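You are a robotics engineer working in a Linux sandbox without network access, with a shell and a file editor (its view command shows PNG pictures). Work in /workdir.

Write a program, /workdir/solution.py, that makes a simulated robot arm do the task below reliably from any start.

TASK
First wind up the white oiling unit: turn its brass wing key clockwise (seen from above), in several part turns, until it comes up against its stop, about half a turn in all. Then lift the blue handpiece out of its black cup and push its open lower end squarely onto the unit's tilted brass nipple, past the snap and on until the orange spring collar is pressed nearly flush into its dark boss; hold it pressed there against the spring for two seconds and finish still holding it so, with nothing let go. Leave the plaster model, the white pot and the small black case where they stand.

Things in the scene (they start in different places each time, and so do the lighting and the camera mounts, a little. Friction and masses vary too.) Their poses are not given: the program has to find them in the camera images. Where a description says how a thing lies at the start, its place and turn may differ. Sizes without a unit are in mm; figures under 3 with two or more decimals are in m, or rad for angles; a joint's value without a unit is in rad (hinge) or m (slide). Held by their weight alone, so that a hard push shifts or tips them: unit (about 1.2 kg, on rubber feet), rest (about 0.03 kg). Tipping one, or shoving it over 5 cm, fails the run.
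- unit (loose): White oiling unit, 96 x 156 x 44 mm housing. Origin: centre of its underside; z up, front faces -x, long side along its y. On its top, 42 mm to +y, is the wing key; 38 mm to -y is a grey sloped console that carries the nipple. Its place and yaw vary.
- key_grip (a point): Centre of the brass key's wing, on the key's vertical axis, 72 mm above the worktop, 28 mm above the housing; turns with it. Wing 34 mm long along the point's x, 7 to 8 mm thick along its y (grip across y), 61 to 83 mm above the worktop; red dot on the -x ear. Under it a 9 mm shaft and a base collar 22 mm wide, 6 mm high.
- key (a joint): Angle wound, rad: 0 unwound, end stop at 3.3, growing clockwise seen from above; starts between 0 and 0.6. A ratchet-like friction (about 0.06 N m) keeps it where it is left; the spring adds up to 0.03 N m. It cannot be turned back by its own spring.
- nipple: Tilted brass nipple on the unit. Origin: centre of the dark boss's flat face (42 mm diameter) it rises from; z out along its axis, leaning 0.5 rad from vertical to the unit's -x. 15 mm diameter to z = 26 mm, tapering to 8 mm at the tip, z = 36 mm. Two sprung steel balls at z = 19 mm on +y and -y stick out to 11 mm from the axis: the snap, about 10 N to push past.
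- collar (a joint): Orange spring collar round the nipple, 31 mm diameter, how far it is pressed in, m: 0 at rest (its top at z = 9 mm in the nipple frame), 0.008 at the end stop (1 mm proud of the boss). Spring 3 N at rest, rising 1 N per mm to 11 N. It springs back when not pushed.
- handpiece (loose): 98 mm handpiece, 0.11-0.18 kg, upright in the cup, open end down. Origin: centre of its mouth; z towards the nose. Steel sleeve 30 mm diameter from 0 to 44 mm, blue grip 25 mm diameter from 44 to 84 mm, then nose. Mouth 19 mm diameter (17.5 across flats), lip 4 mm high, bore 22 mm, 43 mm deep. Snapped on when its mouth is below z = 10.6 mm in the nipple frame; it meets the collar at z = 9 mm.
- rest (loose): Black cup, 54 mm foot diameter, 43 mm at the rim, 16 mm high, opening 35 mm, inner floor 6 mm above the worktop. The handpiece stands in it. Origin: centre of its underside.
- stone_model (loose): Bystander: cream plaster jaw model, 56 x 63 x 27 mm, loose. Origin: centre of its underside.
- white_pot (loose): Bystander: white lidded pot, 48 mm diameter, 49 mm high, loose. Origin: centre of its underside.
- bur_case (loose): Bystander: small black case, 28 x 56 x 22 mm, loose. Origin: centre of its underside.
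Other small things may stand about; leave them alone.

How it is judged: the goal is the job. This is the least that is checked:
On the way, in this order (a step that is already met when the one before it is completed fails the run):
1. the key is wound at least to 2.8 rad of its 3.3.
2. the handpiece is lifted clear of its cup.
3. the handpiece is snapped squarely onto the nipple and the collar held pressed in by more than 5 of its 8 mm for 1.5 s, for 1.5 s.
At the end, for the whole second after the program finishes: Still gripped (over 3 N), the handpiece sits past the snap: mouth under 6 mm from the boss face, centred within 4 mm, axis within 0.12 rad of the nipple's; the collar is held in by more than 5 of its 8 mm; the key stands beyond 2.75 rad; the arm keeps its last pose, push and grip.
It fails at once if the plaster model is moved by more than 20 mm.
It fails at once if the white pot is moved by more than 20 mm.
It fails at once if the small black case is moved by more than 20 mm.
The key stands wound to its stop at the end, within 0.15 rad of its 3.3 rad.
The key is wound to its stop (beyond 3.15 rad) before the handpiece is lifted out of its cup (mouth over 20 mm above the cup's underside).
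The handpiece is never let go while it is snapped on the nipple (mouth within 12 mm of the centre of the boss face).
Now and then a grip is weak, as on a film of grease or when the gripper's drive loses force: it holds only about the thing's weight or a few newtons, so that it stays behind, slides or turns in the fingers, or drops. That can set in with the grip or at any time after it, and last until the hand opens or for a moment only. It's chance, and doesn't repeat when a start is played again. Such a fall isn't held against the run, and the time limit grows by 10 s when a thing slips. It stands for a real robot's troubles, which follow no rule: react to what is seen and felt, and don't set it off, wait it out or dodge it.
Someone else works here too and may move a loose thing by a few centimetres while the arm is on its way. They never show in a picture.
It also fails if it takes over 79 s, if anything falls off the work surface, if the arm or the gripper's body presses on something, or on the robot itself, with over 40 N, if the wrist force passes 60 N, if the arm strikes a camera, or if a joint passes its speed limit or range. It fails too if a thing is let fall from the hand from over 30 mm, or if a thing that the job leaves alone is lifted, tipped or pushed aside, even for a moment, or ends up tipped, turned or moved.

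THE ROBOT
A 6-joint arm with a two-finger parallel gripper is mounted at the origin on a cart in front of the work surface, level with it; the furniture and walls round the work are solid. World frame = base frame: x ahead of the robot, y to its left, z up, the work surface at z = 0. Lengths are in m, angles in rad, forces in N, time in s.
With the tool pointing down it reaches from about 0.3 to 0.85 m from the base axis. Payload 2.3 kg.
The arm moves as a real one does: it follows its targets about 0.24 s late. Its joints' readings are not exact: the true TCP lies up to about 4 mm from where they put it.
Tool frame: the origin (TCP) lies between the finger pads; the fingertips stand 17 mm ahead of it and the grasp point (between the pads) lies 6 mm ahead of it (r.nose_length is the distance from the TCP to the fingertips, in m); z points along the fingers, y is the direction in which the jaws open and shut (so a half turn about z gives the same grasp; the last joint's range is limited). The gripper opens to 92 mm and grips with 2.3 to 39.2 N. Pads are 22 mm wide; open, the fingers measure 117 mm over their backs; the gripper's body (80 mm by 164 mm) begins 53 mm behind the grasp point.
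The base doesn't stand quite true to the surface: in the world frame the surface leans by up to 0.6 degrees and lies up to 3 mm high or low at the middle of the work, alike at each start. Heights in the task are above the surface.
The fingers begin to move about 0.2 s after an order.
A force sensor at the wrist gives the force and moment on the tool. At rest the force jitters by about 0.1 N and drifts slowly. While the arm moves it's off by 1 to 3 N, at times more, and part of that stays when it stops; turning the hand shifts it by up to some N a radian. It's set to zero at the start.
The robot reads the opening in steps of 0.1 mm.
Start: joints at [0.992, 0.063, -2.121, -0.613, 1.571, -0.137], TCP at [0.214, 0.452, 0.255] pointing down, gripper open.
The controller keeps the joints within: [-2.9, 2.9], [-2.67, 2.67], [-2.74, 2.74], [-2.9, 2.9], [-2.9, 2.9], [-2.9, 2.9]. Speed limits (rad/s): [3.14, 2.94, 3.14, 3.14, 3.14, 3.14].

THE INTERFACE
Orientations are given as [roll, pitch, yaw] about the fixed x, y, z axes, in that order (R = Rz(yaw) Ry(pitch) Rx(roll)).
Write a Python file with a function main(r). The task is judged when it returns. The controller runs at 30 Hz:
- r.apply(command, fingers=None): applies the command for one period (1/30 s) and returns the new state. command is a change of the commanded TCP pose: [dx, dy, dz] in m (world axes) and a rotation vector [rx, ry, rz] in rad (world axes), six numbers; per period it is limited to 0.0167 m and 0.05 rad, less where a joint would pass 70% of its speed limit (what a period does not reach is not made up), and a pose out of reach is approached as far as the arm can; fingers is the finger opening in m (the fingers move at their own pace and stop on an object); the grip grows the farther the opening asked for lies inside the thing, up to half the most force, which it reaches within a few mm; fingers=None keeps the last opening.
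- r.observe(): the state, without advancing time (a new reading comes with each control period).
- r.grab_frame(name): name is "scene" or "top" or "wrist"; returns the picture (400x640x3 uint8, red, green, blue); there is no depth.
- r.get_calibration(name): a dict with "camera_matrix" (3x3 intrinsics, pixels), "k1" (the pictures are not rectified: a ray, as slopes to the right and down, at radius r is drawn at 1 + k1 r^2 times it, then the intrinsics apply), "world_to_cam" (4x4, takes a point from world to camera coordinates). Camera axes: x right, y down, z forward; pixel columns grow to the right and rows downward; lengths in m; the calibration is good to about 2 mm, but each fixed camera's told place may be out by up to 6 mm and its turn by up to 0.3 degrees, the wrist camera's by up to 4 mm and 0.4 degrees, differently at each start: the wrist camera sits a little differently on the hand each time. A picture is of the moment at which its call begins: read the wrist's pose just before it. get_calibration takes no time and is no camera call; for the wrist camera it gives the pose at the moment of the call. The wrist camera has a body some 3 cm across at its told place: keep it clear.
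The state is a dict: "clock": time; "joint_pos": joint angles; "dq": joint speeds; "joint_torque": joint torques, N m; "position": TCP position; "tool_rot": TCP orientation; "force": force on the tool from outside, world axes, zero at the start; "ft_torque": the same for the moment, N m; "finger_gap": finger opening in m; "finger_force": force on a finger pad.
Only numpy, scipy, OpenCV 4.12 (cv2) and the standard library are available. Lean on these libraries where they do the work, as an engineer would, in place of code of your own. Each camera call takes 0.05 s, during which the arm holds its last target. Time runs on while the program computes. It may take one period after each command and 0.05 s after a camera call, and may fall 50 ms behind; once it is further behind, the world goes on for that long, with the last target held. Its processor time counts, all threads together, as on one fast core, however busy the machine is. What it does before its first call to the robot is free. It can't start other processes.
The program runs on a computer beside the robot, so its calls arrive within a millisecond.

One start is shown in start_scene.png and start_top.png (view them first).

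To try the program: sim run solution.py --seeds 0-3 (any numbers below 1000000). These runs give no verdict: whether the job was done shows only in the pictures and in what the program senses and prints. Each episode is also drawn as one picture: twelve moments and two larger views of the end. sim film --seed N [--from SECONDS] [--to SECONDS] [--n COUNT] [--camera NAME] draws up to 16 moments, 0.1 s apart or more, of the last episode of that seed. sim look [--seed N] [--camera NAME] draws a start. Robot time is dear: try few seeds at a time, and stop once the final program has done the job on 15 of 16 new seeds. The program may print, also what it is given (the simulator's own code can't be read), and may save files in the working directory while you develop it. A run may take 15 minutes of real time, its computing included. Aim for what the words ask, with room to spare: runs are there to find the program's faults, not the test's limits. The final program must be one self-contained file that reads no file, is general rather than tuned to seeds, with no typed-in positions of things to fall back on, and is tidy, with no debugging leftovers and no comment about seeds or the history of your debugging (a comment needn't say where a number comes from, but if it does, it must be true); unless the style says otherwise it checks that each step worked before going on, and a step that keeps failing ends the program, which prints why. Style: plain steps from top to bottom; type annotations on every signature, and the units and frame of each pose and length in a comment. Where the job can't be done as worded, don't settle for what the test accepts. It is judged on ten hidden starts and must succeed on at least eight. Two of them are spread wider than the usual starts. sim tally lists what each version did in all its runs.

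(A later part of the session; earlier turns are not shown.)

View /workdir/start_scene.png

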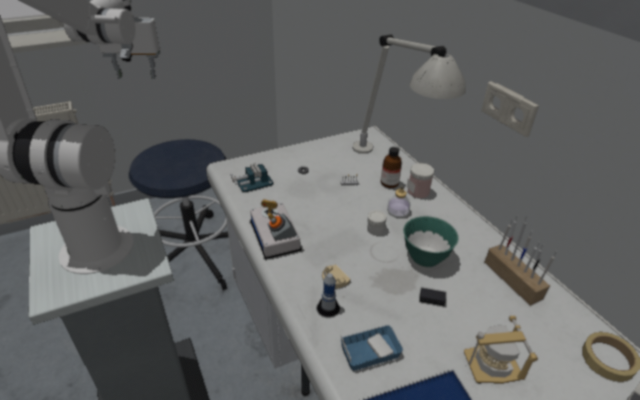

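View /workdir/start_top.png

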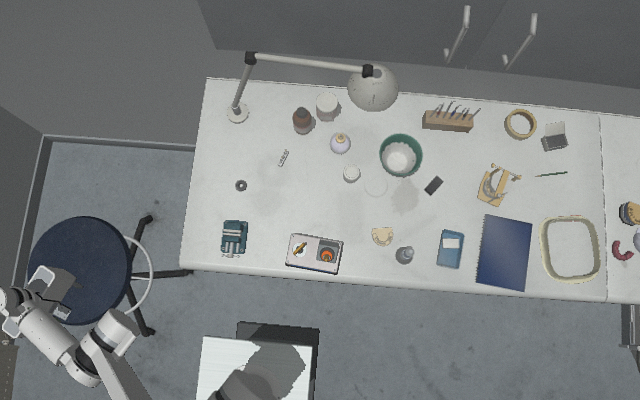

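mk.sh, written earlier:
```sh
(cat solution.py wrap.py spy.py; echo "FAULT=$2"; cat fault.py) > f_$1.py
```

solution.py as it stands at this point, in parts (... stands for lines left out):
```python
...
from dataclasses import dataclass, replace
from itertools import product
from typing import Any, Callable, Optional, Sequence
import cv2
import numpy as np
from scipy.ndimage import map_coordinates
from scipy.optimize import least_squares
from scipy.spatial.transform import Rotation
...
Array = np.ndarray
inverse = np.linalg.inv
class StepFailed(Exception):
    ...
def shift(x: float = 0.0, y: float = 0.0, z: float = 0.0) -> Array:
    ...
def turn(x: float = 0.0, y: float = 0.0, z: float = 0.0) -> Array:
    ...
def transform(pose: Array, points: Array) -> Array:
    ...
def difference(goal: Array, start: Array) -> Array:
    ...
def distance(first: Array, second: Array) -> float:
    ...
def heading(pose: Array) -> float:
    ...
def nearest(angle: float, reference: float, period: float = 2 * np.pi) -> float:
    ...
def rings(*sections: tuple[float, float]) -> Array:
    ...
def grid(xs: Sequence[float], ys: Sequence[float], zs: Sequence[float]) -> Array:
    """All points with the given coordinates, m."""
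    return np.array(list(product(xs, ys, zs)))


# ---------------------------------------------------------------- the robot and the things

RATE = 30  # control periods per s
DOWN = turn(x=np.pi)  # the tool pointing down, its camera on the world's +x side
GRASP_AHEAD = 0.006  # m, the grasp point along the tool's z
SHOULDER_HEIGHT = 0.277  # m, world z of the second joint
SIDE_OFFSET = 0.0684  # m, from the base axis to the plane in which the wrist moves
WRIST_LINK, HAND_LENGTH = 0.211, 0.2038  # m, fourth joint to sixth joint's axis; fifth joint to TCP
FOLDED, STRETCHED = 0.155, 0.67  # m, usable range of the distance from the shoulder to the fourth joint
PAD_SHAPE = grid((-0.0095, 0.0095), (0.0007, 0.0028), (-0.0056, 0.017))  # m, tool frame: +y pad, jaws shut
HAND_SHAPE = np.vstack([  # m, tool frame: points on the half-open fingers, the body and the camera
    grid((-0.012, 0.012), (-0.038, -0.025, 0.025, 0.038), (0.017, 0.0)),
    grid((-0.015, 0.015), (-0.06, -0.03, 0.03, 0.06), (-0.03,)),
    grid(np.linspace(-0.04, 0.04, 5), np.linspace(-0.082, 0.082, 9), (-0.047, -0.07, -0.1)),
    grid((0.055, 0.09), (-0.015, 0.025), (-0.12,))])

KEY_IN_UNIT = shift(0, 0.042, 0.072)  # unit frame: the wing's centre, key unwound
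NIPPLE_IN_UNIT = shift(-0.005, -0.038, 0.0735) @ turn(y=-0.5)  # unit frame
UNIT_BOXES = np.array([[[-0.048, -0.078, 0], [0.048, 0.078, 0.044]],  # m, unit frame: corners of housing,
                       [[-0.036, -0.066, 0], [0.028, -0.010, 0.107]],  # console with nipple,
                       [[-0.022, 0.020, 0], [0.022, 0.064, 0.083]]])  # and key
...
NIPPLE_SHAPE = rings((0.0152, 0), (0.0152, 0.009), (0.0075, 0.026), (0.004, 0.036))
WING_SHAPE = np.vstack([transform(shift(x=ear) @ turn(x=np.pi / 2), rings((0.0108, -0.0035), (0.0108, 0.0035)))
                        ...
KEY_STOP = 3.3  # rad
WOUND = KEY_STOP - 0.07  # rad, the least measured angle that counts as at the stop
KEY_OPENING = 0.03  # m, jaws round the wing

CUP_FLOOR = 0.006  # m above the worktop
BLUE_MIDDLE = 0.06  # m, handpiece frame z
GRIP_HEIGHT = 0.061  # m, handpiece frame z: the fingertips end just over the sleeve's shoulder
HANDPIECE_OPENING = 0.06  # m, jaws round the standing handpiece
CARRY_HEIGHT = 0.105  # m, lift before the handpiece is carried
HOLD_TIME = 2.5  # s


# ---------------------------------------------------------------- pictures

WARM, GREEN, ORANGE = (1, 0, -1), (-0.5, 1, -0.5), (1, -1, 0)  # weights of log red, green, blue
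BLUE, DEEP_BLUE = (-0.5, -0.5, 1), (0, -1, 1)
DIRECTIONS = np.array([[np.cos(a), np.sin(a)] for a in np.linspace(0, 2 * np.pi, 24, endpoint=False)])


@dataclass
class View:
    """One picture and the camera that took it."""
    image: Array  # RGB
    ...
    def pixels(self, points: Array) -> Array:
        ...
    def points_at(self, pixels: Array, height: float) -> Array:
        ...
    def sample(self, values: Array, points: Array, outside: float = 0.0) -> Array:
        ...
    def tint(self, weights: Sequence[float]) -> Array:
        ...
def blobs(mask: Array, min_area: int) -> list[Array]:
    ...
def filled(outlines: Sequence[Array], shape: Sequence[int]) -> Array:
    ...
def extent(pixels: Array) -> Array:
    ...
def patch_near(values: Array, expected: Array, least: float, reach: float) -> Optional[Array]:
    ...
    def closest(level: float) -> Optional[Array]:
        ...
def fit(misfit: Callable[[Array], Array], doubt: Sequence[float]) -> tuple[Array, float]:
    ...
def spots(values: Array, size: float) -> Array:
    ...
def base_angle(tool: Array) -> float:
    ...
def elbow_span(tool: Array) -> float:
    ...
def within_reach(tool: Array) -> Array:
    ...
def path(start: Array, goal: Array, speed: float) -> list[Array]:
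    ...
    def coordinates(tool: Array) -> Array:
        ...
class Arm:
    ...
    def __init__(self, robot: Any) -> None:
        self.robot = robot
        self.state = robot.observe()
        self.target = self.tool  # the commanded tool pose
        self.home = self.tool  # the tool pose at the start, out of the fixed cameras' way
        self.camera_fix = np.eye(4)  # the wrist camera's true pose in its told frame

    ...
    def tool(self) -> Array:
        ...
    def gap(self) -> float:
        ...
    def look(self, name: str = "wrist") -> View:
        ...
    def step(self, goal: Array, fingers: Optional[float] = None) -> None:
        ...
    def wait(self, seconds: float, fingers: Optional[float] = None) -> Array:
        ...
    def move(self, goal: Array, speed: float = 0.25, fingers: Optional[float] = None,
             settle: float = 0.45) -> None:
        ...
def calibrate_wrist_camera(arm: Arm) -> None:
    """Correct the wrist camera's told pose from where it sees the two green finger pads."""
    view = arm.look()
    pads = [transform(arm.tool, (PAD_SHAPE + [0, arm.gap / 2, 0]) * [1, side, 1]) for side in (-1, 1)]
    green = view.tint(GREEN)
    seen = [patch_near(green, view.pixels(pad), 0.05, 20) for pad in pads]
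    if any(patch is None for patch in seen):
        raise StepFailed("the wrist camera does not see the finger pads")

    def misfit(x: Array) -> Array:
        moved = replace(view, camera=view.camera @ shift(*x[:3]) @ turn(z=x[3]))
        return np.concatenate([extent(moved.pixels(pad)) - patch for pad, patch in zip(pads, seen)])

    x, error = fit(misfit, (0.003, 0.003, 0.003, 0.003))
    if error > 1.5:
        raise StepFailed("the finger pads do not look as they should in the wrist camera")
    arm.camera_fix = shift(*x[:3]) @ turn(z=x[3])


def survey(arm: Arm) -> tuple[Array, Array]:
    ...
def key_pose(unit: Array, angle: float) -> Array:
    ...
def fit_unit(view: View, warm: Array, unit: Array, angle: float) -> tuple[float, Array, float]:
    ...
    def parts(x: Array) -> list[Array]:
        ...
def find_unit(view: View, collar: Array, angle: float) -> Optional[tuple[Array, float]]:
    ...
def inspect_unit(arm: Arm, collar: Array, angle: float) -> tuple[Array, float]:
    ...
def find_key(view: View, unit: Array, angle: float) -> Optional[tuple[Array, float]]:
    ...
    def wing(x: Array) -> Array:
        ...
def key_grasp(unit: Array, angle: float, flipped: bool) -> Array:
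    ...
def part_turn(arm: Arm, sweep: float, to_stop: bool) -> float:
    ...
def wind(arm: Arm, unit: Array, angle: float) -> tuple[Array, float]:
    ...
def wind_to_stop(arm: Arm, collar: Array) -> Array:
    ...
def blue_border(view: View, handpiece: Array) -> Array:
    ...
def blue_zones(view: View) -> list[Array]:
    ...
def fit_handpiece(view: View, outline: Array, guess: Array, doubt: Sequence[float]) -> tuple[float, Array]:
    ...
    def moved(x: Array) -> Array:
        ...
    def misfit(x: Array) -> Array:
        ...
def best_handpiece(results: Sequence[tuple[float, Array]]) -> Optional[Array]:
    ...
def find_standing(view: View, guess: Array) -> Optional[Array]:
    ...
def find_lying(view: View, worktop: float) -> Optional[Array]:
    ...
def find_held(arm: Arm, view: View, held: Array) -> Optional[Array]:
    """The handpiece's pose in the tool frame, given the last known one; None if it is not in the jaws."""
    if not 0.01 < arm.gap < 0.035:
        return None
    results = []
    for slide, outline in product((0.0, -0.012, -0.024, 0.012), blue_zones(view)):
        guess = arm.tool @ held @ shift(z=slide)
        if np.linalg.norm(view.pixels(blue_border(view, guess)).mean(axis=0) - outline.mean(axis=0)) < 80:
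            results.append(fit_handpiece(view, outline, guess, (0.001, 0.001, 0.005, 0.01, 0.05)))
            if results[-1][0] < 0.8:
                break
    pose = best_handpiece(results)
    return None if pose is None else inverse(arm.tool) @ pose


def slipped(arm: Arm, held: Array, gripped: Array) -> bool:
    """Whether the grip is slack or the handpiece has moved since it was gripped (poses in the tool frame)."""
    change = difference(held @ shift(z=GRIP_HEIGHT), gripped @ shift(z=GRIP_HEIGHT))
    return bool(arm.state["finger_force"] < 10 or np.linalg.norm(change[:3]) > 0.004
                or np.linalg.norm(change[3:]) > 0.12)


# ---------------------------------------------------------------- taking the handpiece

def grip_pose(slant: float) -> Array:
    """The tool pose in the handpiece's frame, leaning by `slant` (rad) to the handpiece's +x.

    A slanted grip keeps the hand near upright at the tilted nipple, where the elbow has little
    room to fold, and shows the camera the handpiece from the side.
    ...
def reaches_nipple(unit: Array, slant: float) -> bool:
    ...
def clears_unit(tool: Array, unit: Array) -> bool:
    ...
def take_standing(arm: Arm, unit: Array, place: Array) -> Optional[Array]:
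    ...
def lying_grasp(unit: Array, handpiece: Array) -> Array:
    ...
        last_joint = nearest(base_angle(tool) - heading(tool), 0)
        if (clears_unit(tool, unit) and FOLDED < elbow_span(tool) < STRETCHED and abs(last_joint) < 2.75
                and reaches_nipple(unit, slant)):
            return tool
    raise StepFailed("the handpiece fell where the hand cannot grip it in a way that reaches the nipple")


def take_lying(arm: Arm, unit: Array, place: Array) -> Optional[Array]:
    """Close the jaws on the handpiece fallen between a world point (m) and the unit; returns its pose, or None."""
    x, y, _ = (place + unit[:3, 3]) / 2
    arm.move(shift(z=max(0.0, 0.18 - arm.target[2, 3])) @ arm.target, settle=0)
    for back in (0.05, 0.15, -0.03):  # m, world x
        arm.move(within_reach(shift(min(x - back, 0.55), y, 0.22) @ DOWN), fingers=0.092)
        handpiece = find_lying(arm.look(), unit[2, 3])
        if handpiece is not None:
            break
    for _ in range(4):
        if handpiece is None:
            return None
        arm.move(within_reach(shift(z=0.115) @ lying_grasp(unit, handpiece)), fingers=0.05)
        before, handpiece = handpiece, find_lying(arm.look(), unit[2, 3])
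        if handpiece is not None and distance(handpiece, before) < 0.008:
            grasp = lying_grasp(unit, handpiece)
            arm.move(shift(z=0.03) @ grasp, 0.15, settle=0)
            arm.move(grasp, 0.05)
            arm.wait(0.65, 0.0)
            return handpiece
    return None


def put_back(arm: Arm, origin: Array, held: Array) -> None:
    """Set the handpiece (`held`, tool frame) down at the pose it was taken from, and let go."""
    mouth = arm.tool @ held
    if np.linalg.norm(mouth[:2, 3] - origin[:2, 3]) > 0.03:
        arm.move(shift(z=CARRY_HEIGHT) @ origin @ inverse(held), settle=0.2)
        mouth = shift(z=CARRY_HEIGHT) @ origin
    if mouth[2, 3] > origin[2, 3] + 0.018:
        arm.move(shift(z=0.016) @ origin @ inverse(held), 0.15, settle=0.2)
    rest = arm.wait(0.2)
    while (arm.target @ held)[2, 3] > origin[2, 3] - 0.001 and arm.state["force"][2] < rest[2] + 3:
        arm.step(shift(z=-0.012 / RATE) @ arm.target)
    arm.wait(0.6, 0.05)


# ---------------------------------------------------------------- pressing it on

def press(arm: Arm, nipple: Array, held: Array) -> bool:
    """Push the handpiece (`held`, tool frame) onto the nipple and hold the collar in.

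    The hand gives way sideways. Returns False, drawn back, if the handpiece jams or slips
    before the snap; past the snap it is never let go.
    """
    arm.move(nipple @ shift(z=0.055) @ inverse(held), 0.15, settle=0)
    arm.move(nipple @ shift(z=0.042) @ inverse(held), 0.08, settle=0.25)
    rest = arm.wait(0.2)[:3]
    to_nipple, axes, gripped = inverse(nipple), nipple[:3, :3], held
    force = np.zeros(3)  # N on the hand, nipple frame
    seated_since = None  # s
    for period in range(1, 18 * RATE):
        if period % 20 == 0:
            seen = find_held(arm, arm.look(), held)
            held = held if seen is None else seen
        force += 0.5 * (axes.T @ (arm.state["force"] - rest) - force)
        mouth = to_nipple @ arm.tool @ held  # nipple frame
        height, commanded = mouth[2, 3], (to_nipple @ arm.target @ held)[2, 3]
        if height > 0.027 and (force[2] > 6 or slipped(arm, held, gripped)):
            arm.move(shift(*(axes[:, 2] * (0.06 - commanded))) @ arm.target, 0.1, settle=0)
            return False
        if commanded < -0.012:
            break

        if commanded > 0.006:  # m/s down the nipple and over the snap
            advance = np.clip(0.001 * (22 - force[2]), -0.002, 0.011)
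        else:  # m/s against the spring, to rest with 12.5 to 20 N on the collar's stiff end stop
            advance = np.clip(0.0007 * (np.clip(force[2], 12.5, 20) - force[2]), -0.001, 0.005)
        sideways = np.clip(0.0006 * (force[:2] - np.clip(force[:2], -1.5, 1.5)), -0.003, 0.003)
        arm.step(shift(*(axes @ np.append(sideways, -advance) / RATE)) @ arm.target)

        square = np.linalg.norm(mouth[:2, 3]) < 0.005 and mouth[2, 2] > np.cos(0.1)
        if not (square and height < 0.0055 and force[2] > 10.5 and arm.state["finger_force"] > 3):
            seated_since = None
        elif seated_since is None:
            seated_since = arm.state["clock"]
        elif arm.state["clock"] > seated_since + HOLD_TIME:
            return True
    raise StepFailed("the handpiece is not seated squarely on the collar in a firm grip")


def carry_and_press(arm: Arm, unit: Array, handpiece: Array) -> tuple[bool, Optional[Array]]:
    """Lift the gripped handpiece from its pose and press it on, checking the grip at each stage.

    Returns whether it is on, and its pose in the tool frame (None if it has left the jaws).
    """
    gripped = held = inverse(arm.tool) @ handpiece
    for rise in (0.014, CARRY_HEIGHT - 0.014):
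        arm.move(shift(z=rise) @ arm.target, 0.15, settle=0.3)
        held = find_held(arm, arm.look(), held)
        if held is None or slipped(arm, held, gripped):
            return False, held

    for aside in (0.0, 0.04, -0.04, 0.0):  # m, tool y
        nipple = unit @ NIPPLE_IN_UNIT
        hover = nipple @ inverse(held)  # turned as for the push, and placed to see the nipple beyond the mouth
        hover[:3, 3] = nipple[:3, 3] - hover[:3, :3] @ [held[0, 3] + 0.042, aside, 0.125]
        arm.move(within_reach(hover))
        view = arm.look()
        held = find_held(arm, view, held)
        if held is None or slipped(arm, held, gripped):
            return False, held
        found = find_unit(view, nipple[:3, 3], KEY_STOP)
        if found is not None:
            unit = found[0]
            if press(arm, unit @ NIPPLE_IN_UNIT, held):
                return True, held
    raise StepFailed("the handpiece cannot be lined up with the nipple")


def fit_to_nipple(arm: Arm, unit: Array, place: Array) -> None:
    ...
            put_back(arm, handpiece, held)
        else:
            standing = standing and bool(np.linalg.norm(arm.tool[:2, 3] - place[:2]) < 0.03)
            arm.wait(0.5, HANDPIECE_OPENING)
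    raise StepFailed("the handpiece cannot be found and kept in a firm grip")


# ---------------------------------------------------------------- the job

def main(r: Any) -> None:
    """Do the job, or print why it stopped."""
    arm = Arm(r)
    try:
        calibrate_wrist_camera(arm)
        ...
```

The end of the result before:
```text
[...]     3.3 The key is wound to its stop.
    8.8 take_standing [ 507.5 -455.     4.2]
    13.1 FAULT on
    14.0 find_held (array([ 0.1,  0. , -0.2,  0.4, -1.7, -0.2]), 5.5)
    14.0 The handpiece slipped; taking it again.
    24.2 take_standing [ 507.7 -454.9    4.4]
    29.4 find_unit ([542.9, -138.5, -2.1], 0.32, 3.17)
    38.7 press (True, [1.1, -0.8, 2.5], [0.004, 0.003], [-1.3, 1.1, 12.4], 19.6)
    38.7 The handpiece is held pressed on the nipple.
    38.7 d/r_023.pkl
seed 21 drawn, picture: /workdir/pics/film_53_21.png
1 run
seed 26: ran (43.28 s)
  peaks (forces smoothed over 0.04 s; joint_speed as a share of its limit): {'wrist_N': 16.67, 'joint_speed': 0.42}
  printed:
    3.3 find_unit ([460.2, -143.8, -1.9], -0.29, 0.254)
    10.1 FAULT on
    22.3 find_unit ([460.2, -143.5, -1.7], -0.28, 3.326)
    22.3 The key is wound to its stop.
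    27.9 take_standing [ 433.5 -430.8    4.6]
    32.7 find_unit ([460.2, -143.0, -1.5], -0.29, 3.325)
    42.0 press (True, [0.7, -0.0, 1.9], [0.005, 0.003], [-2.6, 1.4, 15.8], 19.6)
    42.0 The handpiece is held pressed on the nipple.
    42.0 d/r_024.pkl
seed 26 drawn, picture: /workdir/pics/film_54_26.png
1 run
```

```bash
cd /workdir; python3 -c "
import pickle,cv2,numpy as np
a=pickle.load(open('d/r_019.pkl','rb'))[0];b=pickle.load(open('d/r_021.pkl','rb'))[0]
b=[l for l in b if l[1]['clock']>15]
cv2.imwrite('m.png',np.vstack([np.hstack([a[-1][3],b[0][3]]),np.hstack([b[1][3],b[4][3]])])[...,::-1])"
```

View /workdir/m.png

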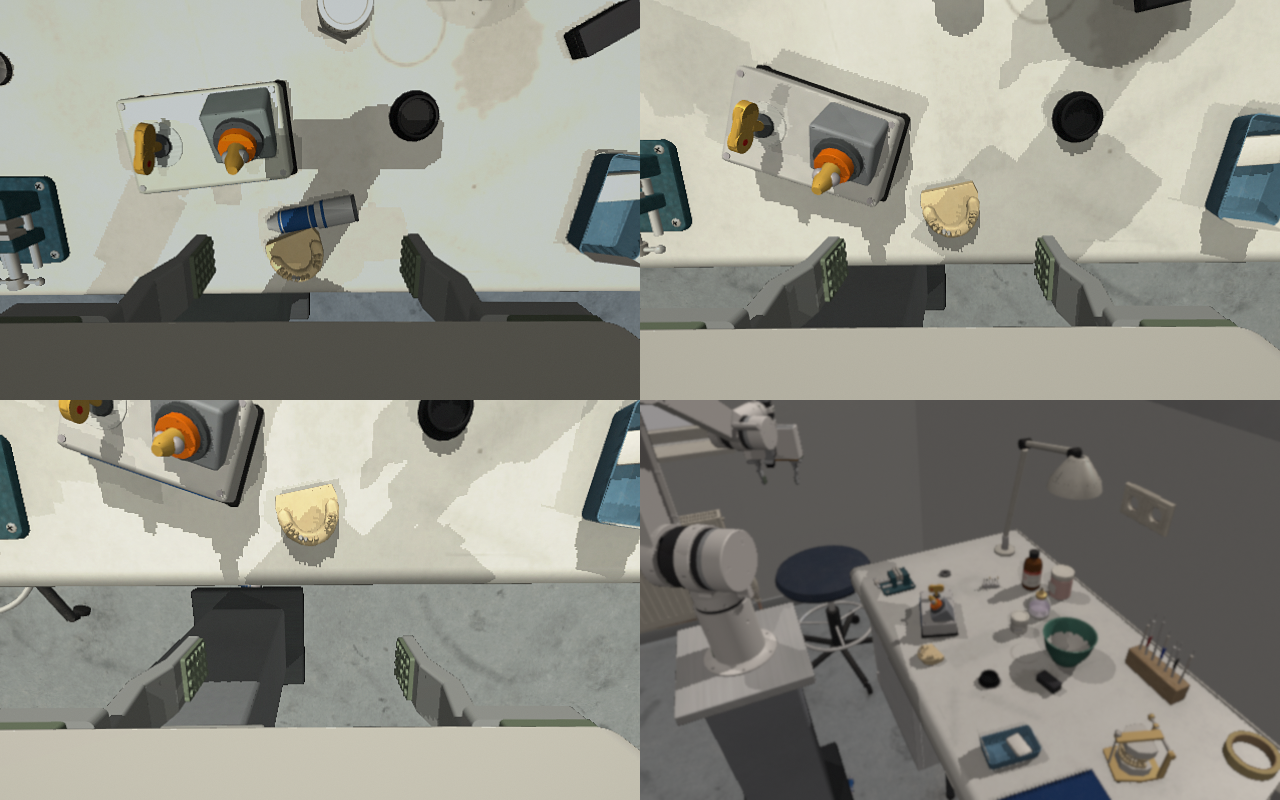

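```bash
cd /workdir; cat > off10.py <<'E'
from solution import *
import pickle,glob
V=lambda l:View(l[3],l[2]['camera_matrix'],l[2]['k1'],np.linalg.inv(l[2]['world_to_cam']))
def sc(top,scene):
    x, y = np.mgrid[0.25:0.8:0.005, -0.7:0.5:0.005].reshape(2, -1)
    ground = np.c_[x, y, np.zeros_like(x)][np.hypot(x, y) < 0.85]
    collars, grips, cups = (ground + [0, 0, z] for z in (0.08, 0.064, 0.02))
    orange = [view.sample(spots(view.image @ np.float32([1, -1.5, 0.5]), 3), collars) for view in (top, scene)]
    dark = [view.sample(spots(-view.image.mean(axis=2, dtype=np.float32), 6), cups) for view in (top, scene)]
    blue = scene.sample(spots(scene.tint(BLUE), 3), grips)
    o=[]
    for s in (orange[0]*orange[1],blue*dark[0]*dark[1]):
        i=np.argmax(s);far=np.linalg.norm(ground-ground[i],axis=1)>.06;j=np.argmax(s*far);o.append((ground[i,:2].round(2).tolist(),round(s[i].item(),1),round(s[j].item(),1),ground[j,:2].round(2).tolist()))
    print(o)
for f in sorted(glob.glob('d/s_*')):
    L=pickle.load(open(f,'rb'));sc(V(L[1]),V(L[0]))
for k in (8,9,11,12,13,21,24):
    L=pickle.load(open(f'd/r_{k:03d}.pkl','rb'))[0]
    for i,l in enumerate(L):
        if l[0]=='top':sc(V(l),V(L[i+1]))
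E
python3 off10.py
```

```text
[([0.54, -0.09], 292.4, 33.0, [0.73, -0.39]), ([0.49, -0.41], 493.0, 168.3, [0.43, 0.09])]
[([0.44, -0.19], 347.1, 110.3, [0.73, -0.39]), ([0.43, -0.4], 619.7, 172.2, [0.43, 0.08])]
[([0.46, -0.13], 350.9, 63.4, [0.72, -0.39]), ([0.44, -0.41], 2398.1, 278.9, [0.48, -0.14])]
[([0.52, -0.15], 362.9, 51.2, [0.72, -0.39]), ([0.46, -0.42], 842.5, 153.3, [0.42, -0.66])]
[([0.49, -0.21], 381.7, 53.2, [0.72, -0.39]), ([0.4, -0.41], 966.2, 168.1, [0.42, -0.66])]
[([0.6, -0.25], 584.1, 65.0, [0.73, -0.39]), ([0.52, -0.44], 618.6, 178.9, [0.4, -0.65])]
[([0.41, -0.18], 353.0, 62.1, [0.71, -0.39]), ([0.45, -0.46], 806.3, 120.1, [0.52, -0.68])]
[([0.53, -0.14], 479.4, 41.2, [0.72, -0.39]), ([0.49, -0.41], 1361.6, 158.7, [0.4, -0.66])]
[([0.6, -0.16], 489.7, 50.7, [0.72, -0.39]), ([0.54, -0.42], 1243.4, 174.5, [0.43, 0.08])]
[([0.57, -0.04], 420.0, 55.8, [0.72, -0.38]), ([0.55, -0.22], 522.9, 89.3, [0.43, 0.09])]
[([0.6, -0.07], 420.1, 66.7, [0.73, -0.39]), ([0.57, -0.32], 1939.4, 242.7, [0.4, -0.66])]
[([0.64, -0.21], 504.1, 54.1, [0.72, -0.39]), ([0.57, -0.42], 1253.1, 133.4, [0.41, -0.66])]
[([0.51, -0.18], 461.0, 116.4, [0.78, -0.09]), ([0.54, -0.42], 507.9, 111.9, [0.39, -0.66])]
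[([0.56, -0.17], 657.4, 39.8, [0.73, -0.39]), ([0.51, -0.45], 2037.1, 184.3, [0.43, -0.66])]
[([0.54, -0.16], 218.5, 63.1, [0.8, -0.07]), ([0.54, -0.33], 338.2, 157.8, [0.43, 0.08])]
[([0.59, -0.05], 280.4, 72.9, [0.72, -0.4]), ([0.56, -0.37], 676.6, 162.5, [0.38, -0.66])]
[([0.57, -0.22], 168.9, 58.1, [0.71, -0.39]), ([0.55, -0.42], 1435.1, 116.1, [0.52, -0.68])]
[([0.48, -0.13], 337.7, 40.3, [0.71, -0.39]), ([0.5, -0.36], 837.3, 116.9, [0.48, -0.15])]
[([0.48, -0.13], 337.1, 38.4, [0.71, -0.4]), ([0.48, -0.15], 114.0, 70.7, [0.5, -0.68])]
[([0.48, -0.13], 341.0, 39.9, [0.71, -0.39]), ([0.48, -0.15], 112.8, 72.0, [0.5, -0.68])]
[([0.48, -0.13], 337.8, 39.1, [0.71, -0.39]), ([0.48, -0.15], 113.3, 71.7, [0.48, -0.68])]
[([0.44, -0.17], 562.1, 61.1, [0.79, -0.07]), ([0.43, -0.43], 1478.6, 199.4, [0.4, -0.65])]
```

```bash
cd /workdir; sed -e 's/scene.tint(BLUE)/scene.tint(DEEP_BLUE)/' -e 's/spots(-view.image.mean(axis=2, dtype=np.float32), 6)/spots(-view.tint((1,1,1)), 6)/; s/blue\*dark\[0\]\*dark\[1\]/blue*dark[0]*dark[1]*1000/' off10.py > off11.py; python3 off11.py | cut -d'(' -f3; echo; sed -e 's/scene.tint(BLUE)/scene.tint(DEEP_BLUE)/'  off10.py > off11.py; python3 off11.py | cut -d'(' -f3
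```

```text
[0.49, -0.41], 281.2, 62.8, [0.46, -0.66])]
[0.43, -0.4], 382.1, 87.2, [0.44, -0.66])]
[0.44, -0.41], 1463.0, 134.2, [0.43, -0.66])]
[0.46, -0.42], 650.2, 147.7, [0.4, -0.66])]
[0.4, -0.41], 642.3, 135.4, [0.42, -0.66])]
[0.52, -0.44], 385.9, 199.4, [0.4, -0.65])]
[0.45, -0.46], 632.6, 118.9, [0.52, -0.68])]
[0.49, -0.41], 854.2, 167.7, [0.4, -0.66])]
[0.54, -0.42], 641.3, 128.5, [0.39, -0.66])]
[0.55, -0.22], 383.9, 61.1, [0.52, -0.67])]
[0.57, -0.33], 1182.3, 178.6, [0.38, -0.65])]
[0.57, -0.42], 890.9, 134.5, [0.4, -0.65])]
[0.54, -0.42], 365.2, 153.7, [0.38, -0.66])]
[0.51, -0.45], 1174.8, 143.2, [0.43, -0.66])]
[0.54, -0.32], 204.4, 66.1, [0.4, -0.66])]
[0.56, -0.37], 590.1, 206.0, [0.38, -0.66])]
[0.55, -0.42], 793.0, 75.3, [0.52, -0.68])]
[0.5, -0.36], 592.9, 71.6, [0.48, -0.15])]
[0.48, -0.15], 69.4, 63.4, [0.48, -0.68])]
[0.48, -0.15], 68.1, 63.4, [0.48, -0.68])]
[0.48, -0.15], 68.7, 63.3, [0.48, -0.68])]
[0.43, -0.43], 772.9, 157.9, [0.4, -0.65])]

[0.49, -0.41], 387.1, 69.4, [0.56, -0.1])]
[0.43, -0.4], 482.6, 115.4, [0.46, -0.2])]
[0.44, -0.41], 1565.7, 208.0, [0.48, -0.14])]
[0.46, -0.42], 659.5, 112.8, [0.4, -0.66])]
[0.4, -0.41], 697.9, 113.6, [0.42, -0.66])]
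[0.52, -0.44], 465.0, 127.6, [0.4, -0.65])]
[0.45, -0.46], 517.2, 86.0, [0.52, -0.68])]
[0.49, -0.41], 904.0, 107.9, [0.4, -0.66])]
[0.54, -0.42], 791.7, 103.4, [0.4, -0.66])]
[0.55, -0.22], 404.0, 49.1, [0.43, -0.53])]
[0.57, -0.32], 1274.3, 161.7, [0.4, -0.66])]
[0.57, -0.42], 790.6, 88.6, [0.41, -0.66])]
[0.54, -0.42], 320.5, 83.7, [0.38, -0.66])]
[0.51, -0.45], 1281.5, 122.8, [0.43, -0.66])]
[0.54, -0.33], 268.4, 73.5, [0.46, 0.08])]
[0.56, -0.37], 498.3, 110.1, [0.38, -0.66])]
[0.55, -0.42], 910.9, 84.5, [0.6, -0.22])]
[0.5, -0.36], 518.3, 86.6, [0.48, -0.15])]
[0.48, -0.15], 84.5, 48.2, [0.5, -0.68])]
[0.48, -0.15], 83.0, 48.7, [0.5, -0.68])]
[0.48, -0.15], 84.0, 48.8, [0.5, -0.68])]
[0.43, -0.43], 957.8, 136.0, [0.4, -0.65])]
```

```bash
cd /workdir; python3 - <<'E'
s=open('solution.py').read()
def rep(a,b,n=1):
    global s
    assert s.count(a)==n,(a,s.count(a)); s=s.replace(a,b)
rep('''WARM, GREEN, ORANGE = (1, 0, -1), (-0.5, 1, -0.5), (1, -1, 0)  # weights of log red, green, blue
BLUE, DEEP_BLUE = (-0.5, -0.5, 1), (0, -1, 1)
''','''WARM, GREEN, ORANGE, BLUE = (1, 0, -1), (-0.5, 1, -0.5), (1, -1, 0), (0, -1, 1)  # weights of log R, G, B
''')
s=s.replace('DEEP_BLUE','BLUE')
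rep('''        self.home = self.tool  # the tool pose at the start, out of the fixed cameras' way
''','')
rep('''    for slide, outline in product((0.0, -0.012, -0.024, 0.012), blue_zones(view)):
        guess = arm.tool @ held @ shift(z=slide)
''','''    for swing, slide, outline in product((0.0, 0.25, 0.5), (0.0, -0.012, -0.024), blue_zones(view)):  # rad, m
        guess = arm.tool @ held @ shift(z=GRIP_HEIGHT) @ turn(y=swing) @ shift(z=slide - GRIP_HEIGHT)
''')
rep('''None if it is not in the jaws."""
    if not 0.01 < arm.gap < 0.035:
''','''None if it is not seen in the jaws."""
    if arm.gap < EMPTY_GAP:
''')
rep('''CARRY_HEIGHT = 0.105''','''LYING_OPENING = 0.044  # m, jaws round a fallen handpiece
EMPTY_GAP = 0.008  # m, jaws shut further than this have lost the handpiece
CARRY_HEIGHT = 0.105''')
rep('''    grid((-0.012, 0.012), (-0.038, -0.025, 0.025, 0.038), (0.017, 0.0)),
    grid((-0.015, 0.015), (-0.06, -0.03, 0.03, 0.06), (-0.03,)),
''','''    FINGERTIPS,
    grid((-0.015, 0.015), (-0.055, -0.03, 0.03, 0.055), (-0.03,)),
''')
rep('''HAND_SHAPE = np.vstack([  # m, tool frame: points on the half-open fingers, the body and the camera
''','''FINGERTIPS = grid((-0.011, 0.0, 0.011), (-0.033, -0.023, 0.023, 0.033), (0.0, 0.017))  # m, tool frame, half open
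HAND_SHAPE = np.vstack([  # m, tool frame: points on the fingers, the body and the camera
''')
rep('''        arm.move(within_reach(shift(z=0.115) @ lying_grasp(unit, handpiece)), fingers=0.05)
        before, handpiece = handpiece, find_lying(arm.look(), unit[2, 3])
        if handpiece is not None and distance(handpiece, before) < 0.008:
            grasp = lying_grasp(unit, handpiece)
''','''        if not room_for_fingers(view, lying_grasp(unit, handpiece)):
            raise StepFailed("the handpiece fell against something that must be left alone")
        arm.move(within_reach(shift(z=0.115) @ lying_grasp(unit, handpiece)), fingers=LYING_OPENING)
        view = arm.look()
        before, handpiece = handpiece, find_lying(view, unit[2, 3])
        if handpiece is not None and distance(handpiece, before) < 0.008:
            grasp = lying_grasp(unit, handpiece)
''')
rep('''        handpiece = find_lying(arm.look(), unit[2, 3])
        if handpiece is not None:
            break
''','''        view = arm.look()
        handpiece = find_lying(view, unit[2, 3])
        if handpiece is not None:
            break
''')
rep('''def take_lying(''','''def room_for_fingers(view: View, tool: Array) -> bool:
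    """Whether the picture shows nothing cream or black where the fingertips would be at a tool pose."""
    tips = transform(tool, FINGERTIPS)
    grey = view.image.mean(axis=2)
    taken = (view.sample(view.tint(WARM), tips) > 0.3) | (view.sample(grey, tips) < 0.25 * np.percentile(grey, 80))
    return bool(taken.sum() < 3)


def take_lying(''')
a=s.index('def put_back'); b=s.index('# ---------------------------------------------------------------- pressing')
s=s[:a]+'''def put_back(arm: Arm, origin: Array, held: Array) -> None:
    """Set the handpiece (`held`, tool frame) down at the pose it was taken from, and let go.

    It may go on sliding, so it is measured anew at each height. Returns at once if it drops.
    """
    mouth = arm.tool @ held
    height = mouth[2, 3] - origin[2, 3] if np.linalg.norm(mouth[:2, 3] - origin[:2, 3]) < 0.03 else np.inf
    for stage in (CARRY_HEIGHT, 0.045, 0.016):  # m above the origin
        if height > stage + 0.002:
            arm.move(shift(z=stage) @ origin @ inverse(held), 0.2, settle=0.25)
            seen = find_held(arm, arm.look(), held)
            if arm.gap < EMPTY_GAP:
                return
            if seen is None and stage < CARRY_HEIGHT:
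                break
            held = held if seen is None else seen
    rest = arm.wait(0.2)
    while (arm.target @ held)[2, 3] > origin[2, 3] - 0.001 and arm.state["force"][2] < rest[2] + 3:
        arm.step(shift(z=-0.012 / RATE) @ arm.target)
    arm.wait(0.6, LYING_OPENING)


'''+s[b:]
a=s.index('def carry_and_press'); b=s.index('# ---------------------------------------------------------------- the job')
s=s[:a]+'''def carry_and_press(arm: Arm, unit: Array, handpiece: Array) -> tuple[bool, Array]:
    """Lift the gripped handpiece from its pose and press it on, checking the grip at each stage.

    Returns whether it is on (False after a slip), and its last known pose in the tool frame.
    """
    gripped = held = inverse(arm.tool) @ handpiece
    for rise in (0.014, CARRY_HEIGHT - 0.014):
        arm.move(shift(z=rise) @ arm.target, 0.15, settle=0.3)
        firm, held = check_grip(arm, arm.look(), held, gripped)
        if not firm:
            return False, held

    for aside in (0.0, 0.04, -0.04, 0.0):  # m, tool y
        nipple = unit @ NIPPLE_IN_UNIT
        hover = nipple @ inverse(held)  # turned as for the push, and placed to see the nipple beyond the mouth
        hover[:3, 3] = nipple[:3, 3] - hover[:3, :3] @ [held[0, 3] + 0.042, aside, 0.125]
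        arm.move(within_reach(hover))
        view = arm.look()
        firm, held = check_grip(arm, view, held, gripped)
        if not firm:
            return False, held
        found = find_unit(view, nipple[:3, 3], KEY_STOP)
        if found is not None:
            unit = found[0]
            if press(arm, unit @ NIPPLE_IN_UNIT, held):
                return True, held
    raise StepFailed("the handpiece cannot be lined up with the nipple")


def fit_to_nipple(arm: Arm, unit: Array, place: Array) -> None:
    """Fetch the handpiece from its rough place (m, world) and press it on, gripping anew after a slip."""
    standing = True
    for _ in range(5):
        handpiece = take_standing(arm, unit, place) if standing else None
        if handpiece is None:
            standing = False
            handpiece = take_lying(arm, unit, place)
        if handpiece is None:
            raise StepFailed("the handpiece cannot be found on the worktop")
        place = handpiece[:3, 3]
        done, held = carry_and_press(arm, unit, handpiece)
        if done:
            return
        print("The handpiece slipped; taking it again.")
        if arm.gap > EMPTY_GAP:
            put_back(arm, handpiece, held)
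        if arm.gap < EMPTY_GAP:
            standing = standing and bool(np.linalg.norm(arm.tool[:2, 3] - place[:2]) < 0.03)
            arm.wait(0.5, HANDPIECE_OPENING)
    raise StepFailed("the grip on the handpiece keeps failing")


'''+s[b:]
a=s.index('def slipped'); b=s.index('# ---------------------------------------------------------------- taking')
s=s[:a]+'''def check_grip(arm: Arm, view: View, held: Array, gripped: Array) -> tuple[bool, Array]:
    """Whether the handpiece is still firmly where it was `gripped`, and its pose now (all in the tool frame).

    If it is not seen, the last known pose, `held`, is handed back.
    """
    seen = find_held(arm, view, held)
    if seen is None:
        return False, held
    change = difference(seen @ shift(z=GRIP_HEIGHT), gripped @ shift(z=GRIP_HEIGHT))
    in_place = np.linalg.norm(change[:3]) < 0.005 and np.linalg.norm(change[3:]) < 0.12
    return bool(in_place and arm.state["finger_force"] > 10), seen


'''+s[b:]
rep('''    seated_since = None  # s
''','''    firm, seated_since = True, None  # the latter in s
''')
rep('''            seen = find_held(arm, arm.look(), held)
            held = held if seen is None else seen
        force +=''','''            firm, held = check_grip(arm, arm.look(), held, gripped)
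        force +=''')
rep("slipped(arm, held, gripped)):","not firm):")
open('solution.py','w').write(s)
E
python3 -c "
from solution import *
print(np.round(grip_pose(.5),2)); h=inverse(grip_pose(.5))@shift(z=GRIP_HEIGHT)@turn(y=.5)@shift(z=-GRIP_HEIGHT);print(np.round(h,3))"
sh mk.sh swing "('hp',3.5,99,.02498)"; sh mk.sh drop "('hp',3.2,.4,.03)";  sh mk.sh drop2 "('hp',1.9,.4,.03)"
sim run f_swing.py --seeds 21,25; sim run f_drop.py --seeds 23,10;  sim run f_drop2.py --seeds 20,26
```

```text
[[ 0.88  0.   -0.48  0.  ]
 [ 0.   -1.   -0.    0.  ]
 [-0.48  0.   -0.88  0.07]
 [ 0.    0.    0.    1.  ]]
[[ 1.    -0.     0.     0.   ]
 [ 0.    -1.     0.    -0.   ]
 [ 0.    -0.    -1.     0.067]
 [ 0.     0.     0.     1.   ]]
seed 21: ran (29.16 s, 0.14 s of it while the program computed)
  peaks (forces smoothed over 0.04 s; joint_speed as a share of its limit): {'wrist_N': 2.07, 'joint_speed': 0.38}
  printed:
    3.3 find_unit ([543.5, -139.1, -1.4], 0.31, 0.019)
    3.3 The key is wound to its stop.
    8.8 take_standing [ 507.5 -455.     4.2]
    11.6 FAULT on
    14.0 find_held None gap 0.0250
    14.0 The handpiece slipped; taking it again.
    16.9 find_held (array([   7.3,   -6.2,   78.1,   66.1, -784.6,  -14.4]), 0.0)
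    18.2 find_held None gap 0.0250
    24.4 find_standing None
    24.4 take_standing None
    27.8 find_lying (array([ 548. , -378.1,   17. ]), array([ 0.73, -0.68, -0.07]))
    27.8 Stopped: the handpiece fell where the hand cannot grip it in a way that reaches the nipple.
    27.8 d/r_025.pkl
seed 25: ran (28.72 s, 0.06 s of it while the program computed)
  peaks (forces smoothed over 0.04 s; joint_speed as a share of its limit): {'wrist_N': 1.78, 'joint_speed': 0.38}
  printed:
    3.1 find_unit ([495.9, -94.0, -0.7], -0.32, 0.044)
    3.1 The key is wound to its stop.
    9.5 take_standing [ 512.6 -355.6    5. ]
    12.3 FAULT on
    14.1 find_held None gap 0.0250
    14.1 The handpiece slipped; taking it again.
    16.4 find_held (array([  16.8,    5.3,   30.3,  -21.2, -820.1,    5.6]), 0.0)
    17.9 find_held None gap 0.0250
    24.1 find_standing None
    24.1 take_standing None
    27.4 find_lying (array([ 520.7, -230.4,   18.9]), array([ 0.9 , -0.43, -0.09]))
    27.4 Stopped: the handpiece fell where the hand cannot grip it in a way that reaches the nipple.
    27.4 d/r_026.pkl
seed 21 drawn, picture: /workdir/pics/film_56_21.png
seed 25 drawn, picture: /workdir/pics/film_56_25.png
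2 run
seed 23: stopped at 24.65 s: the arm or the gripper's body pressed on something with over 40 N (arm wrist2 on bench_lamp_c1) (24.65 s)
  peaks (forces smoothed over 0.04 s; joint_speed as a share of its limit): {'wrist_N': 2.58, 'joint_speed': 0.65}; upsets: ['unit was moved 27 mm at 1.8 s']
  printed:
    3.0 find_unit ([608.2, 5.0, -2.1], 0.03, 0.502)
    3.0 The key is wound to its stop.
    8.5 take_standing [ 564.9 -363.5    4.1]
    11.0 FAULT on
    13.4 find_held None gap 0.0004
    13.4 The handpiece slipped; taking it again.
    15.9 find_lying (array([ 526.6, -282.6,   13.8]), array([-0.95,  0.3 , -0.02]))
    15.9 lying_grasp 1.2
    15.9 lying_grasp 1.2
    17.4 find_lying (array([ 527.1, -283.3,   12.3]), array([-0.95,  0.32, -0.02]))
    17.4 lying_grasp 1.2
    21.5 find_held (array([ 1.5, -0.4,  0.1, -0.3, 36.6,  0.8]), 19.6)
seed 10: ran (17.57 s)
  peaks (forces smoothed over 0.04 s; joint_speed as a share of its limit): {'wrist_N': 1.7, 'joint_speed': 0.34}
  printed:
    3.7 find_unit ([608.2, -221.6, -2.4], -0.22, 0.325)
    3.7 The key is wound to its stop.
    9.2 take_standing [ 511.9 -441.7    4.2]
    11.8 FAULT on
    14.0 find_held None gap 0.0004
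    14.0 The handpiece slipped; taking it again.
    16.3 find_lying (array([ 524.4, -350.2,   11.8]), array([ 0.  ,  1.  , -0.01]))
    16.3 Stopped: the handpiece fell where the hand cannot grip it in a way that reaches the nipple.
    16.3 d/r_027.pkl
seed 10 drawn, picture: /workdir/pics/film_58_10.png
seed 23 drawn, picture: /workdir/pics/film_58_23.png
2 run
seed 20: ran (30.97 s, 0.06 s of it while the program computed)
  peaks (forces smoothed over 0.04 s; joint_speed as a share of its limit): {'wrist_N': 14.45, 'joint_speed': 0.37}; upsets: ['unit was moved 26 mm at 2.0 s']
  printed:
    3.2 find_unit ([483.9, -124.0, -0.2], 0.16, 0.078)
    3.2 The key is wound to its stop.
    8.7 take_standing [ 544.2 -420.9    4.6]
    10.0 FAULT on
    10.9 find_held None gap 0.0012
    10.9 The handpiece slipped; taking it again.
    15.4 take_standing [ 543.8 -420.5    4.6]
    20.4 find_unit ([483.5, -123.5, -0.6], 0.16, 3.216)
    29.6 press (True, [0.7, -0.5, 2.6], [0.014, 0.002], [-0.4, 1.3, 13.9], 19.6)
    29.6 The handpiece is held pressed on the nipple.
    29.6 d/r_028.pkl
seed 26: ran (30.84 s, 0.06 s of it while the program computed)
  peaks (forces smoothed over 0.04 s; joint_speed as a share of its limit): {'wrist_N': 16.11, 'joint_speed': 0.32}
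  printed:
    3.3 find_unit ([460.2, -143.8, -1.9], -0.29, 0.254)
    3.3 The key is wound to its stop.
    8.9 take_standing [ 433.4 -431.     4.7]
    10.1 FAULT on
    11.1 find_held None gap 0.0012
    11.1 The handpiece slipped; taking it again.
    15.6 take_standing [ 432.6 -430.3    4.7]
    20.4 find_unit ([460.1, -143.2, -1.7], -0.29, 3.396)
    29.5 press (True, [0.8, -0.1, 2.1], [0.004, 0.003], [-2.3, 1.4, 15.3], 19.6)
    29.5 The handpiece is held pressed on the nipple.
    29.5 d/r_029.pkl
seed 20 drawn, picture: /workdir/pics/film_60_20.png
seed 26 drawn, picture: /workdir/pics/film_60_26.png
2 run
```

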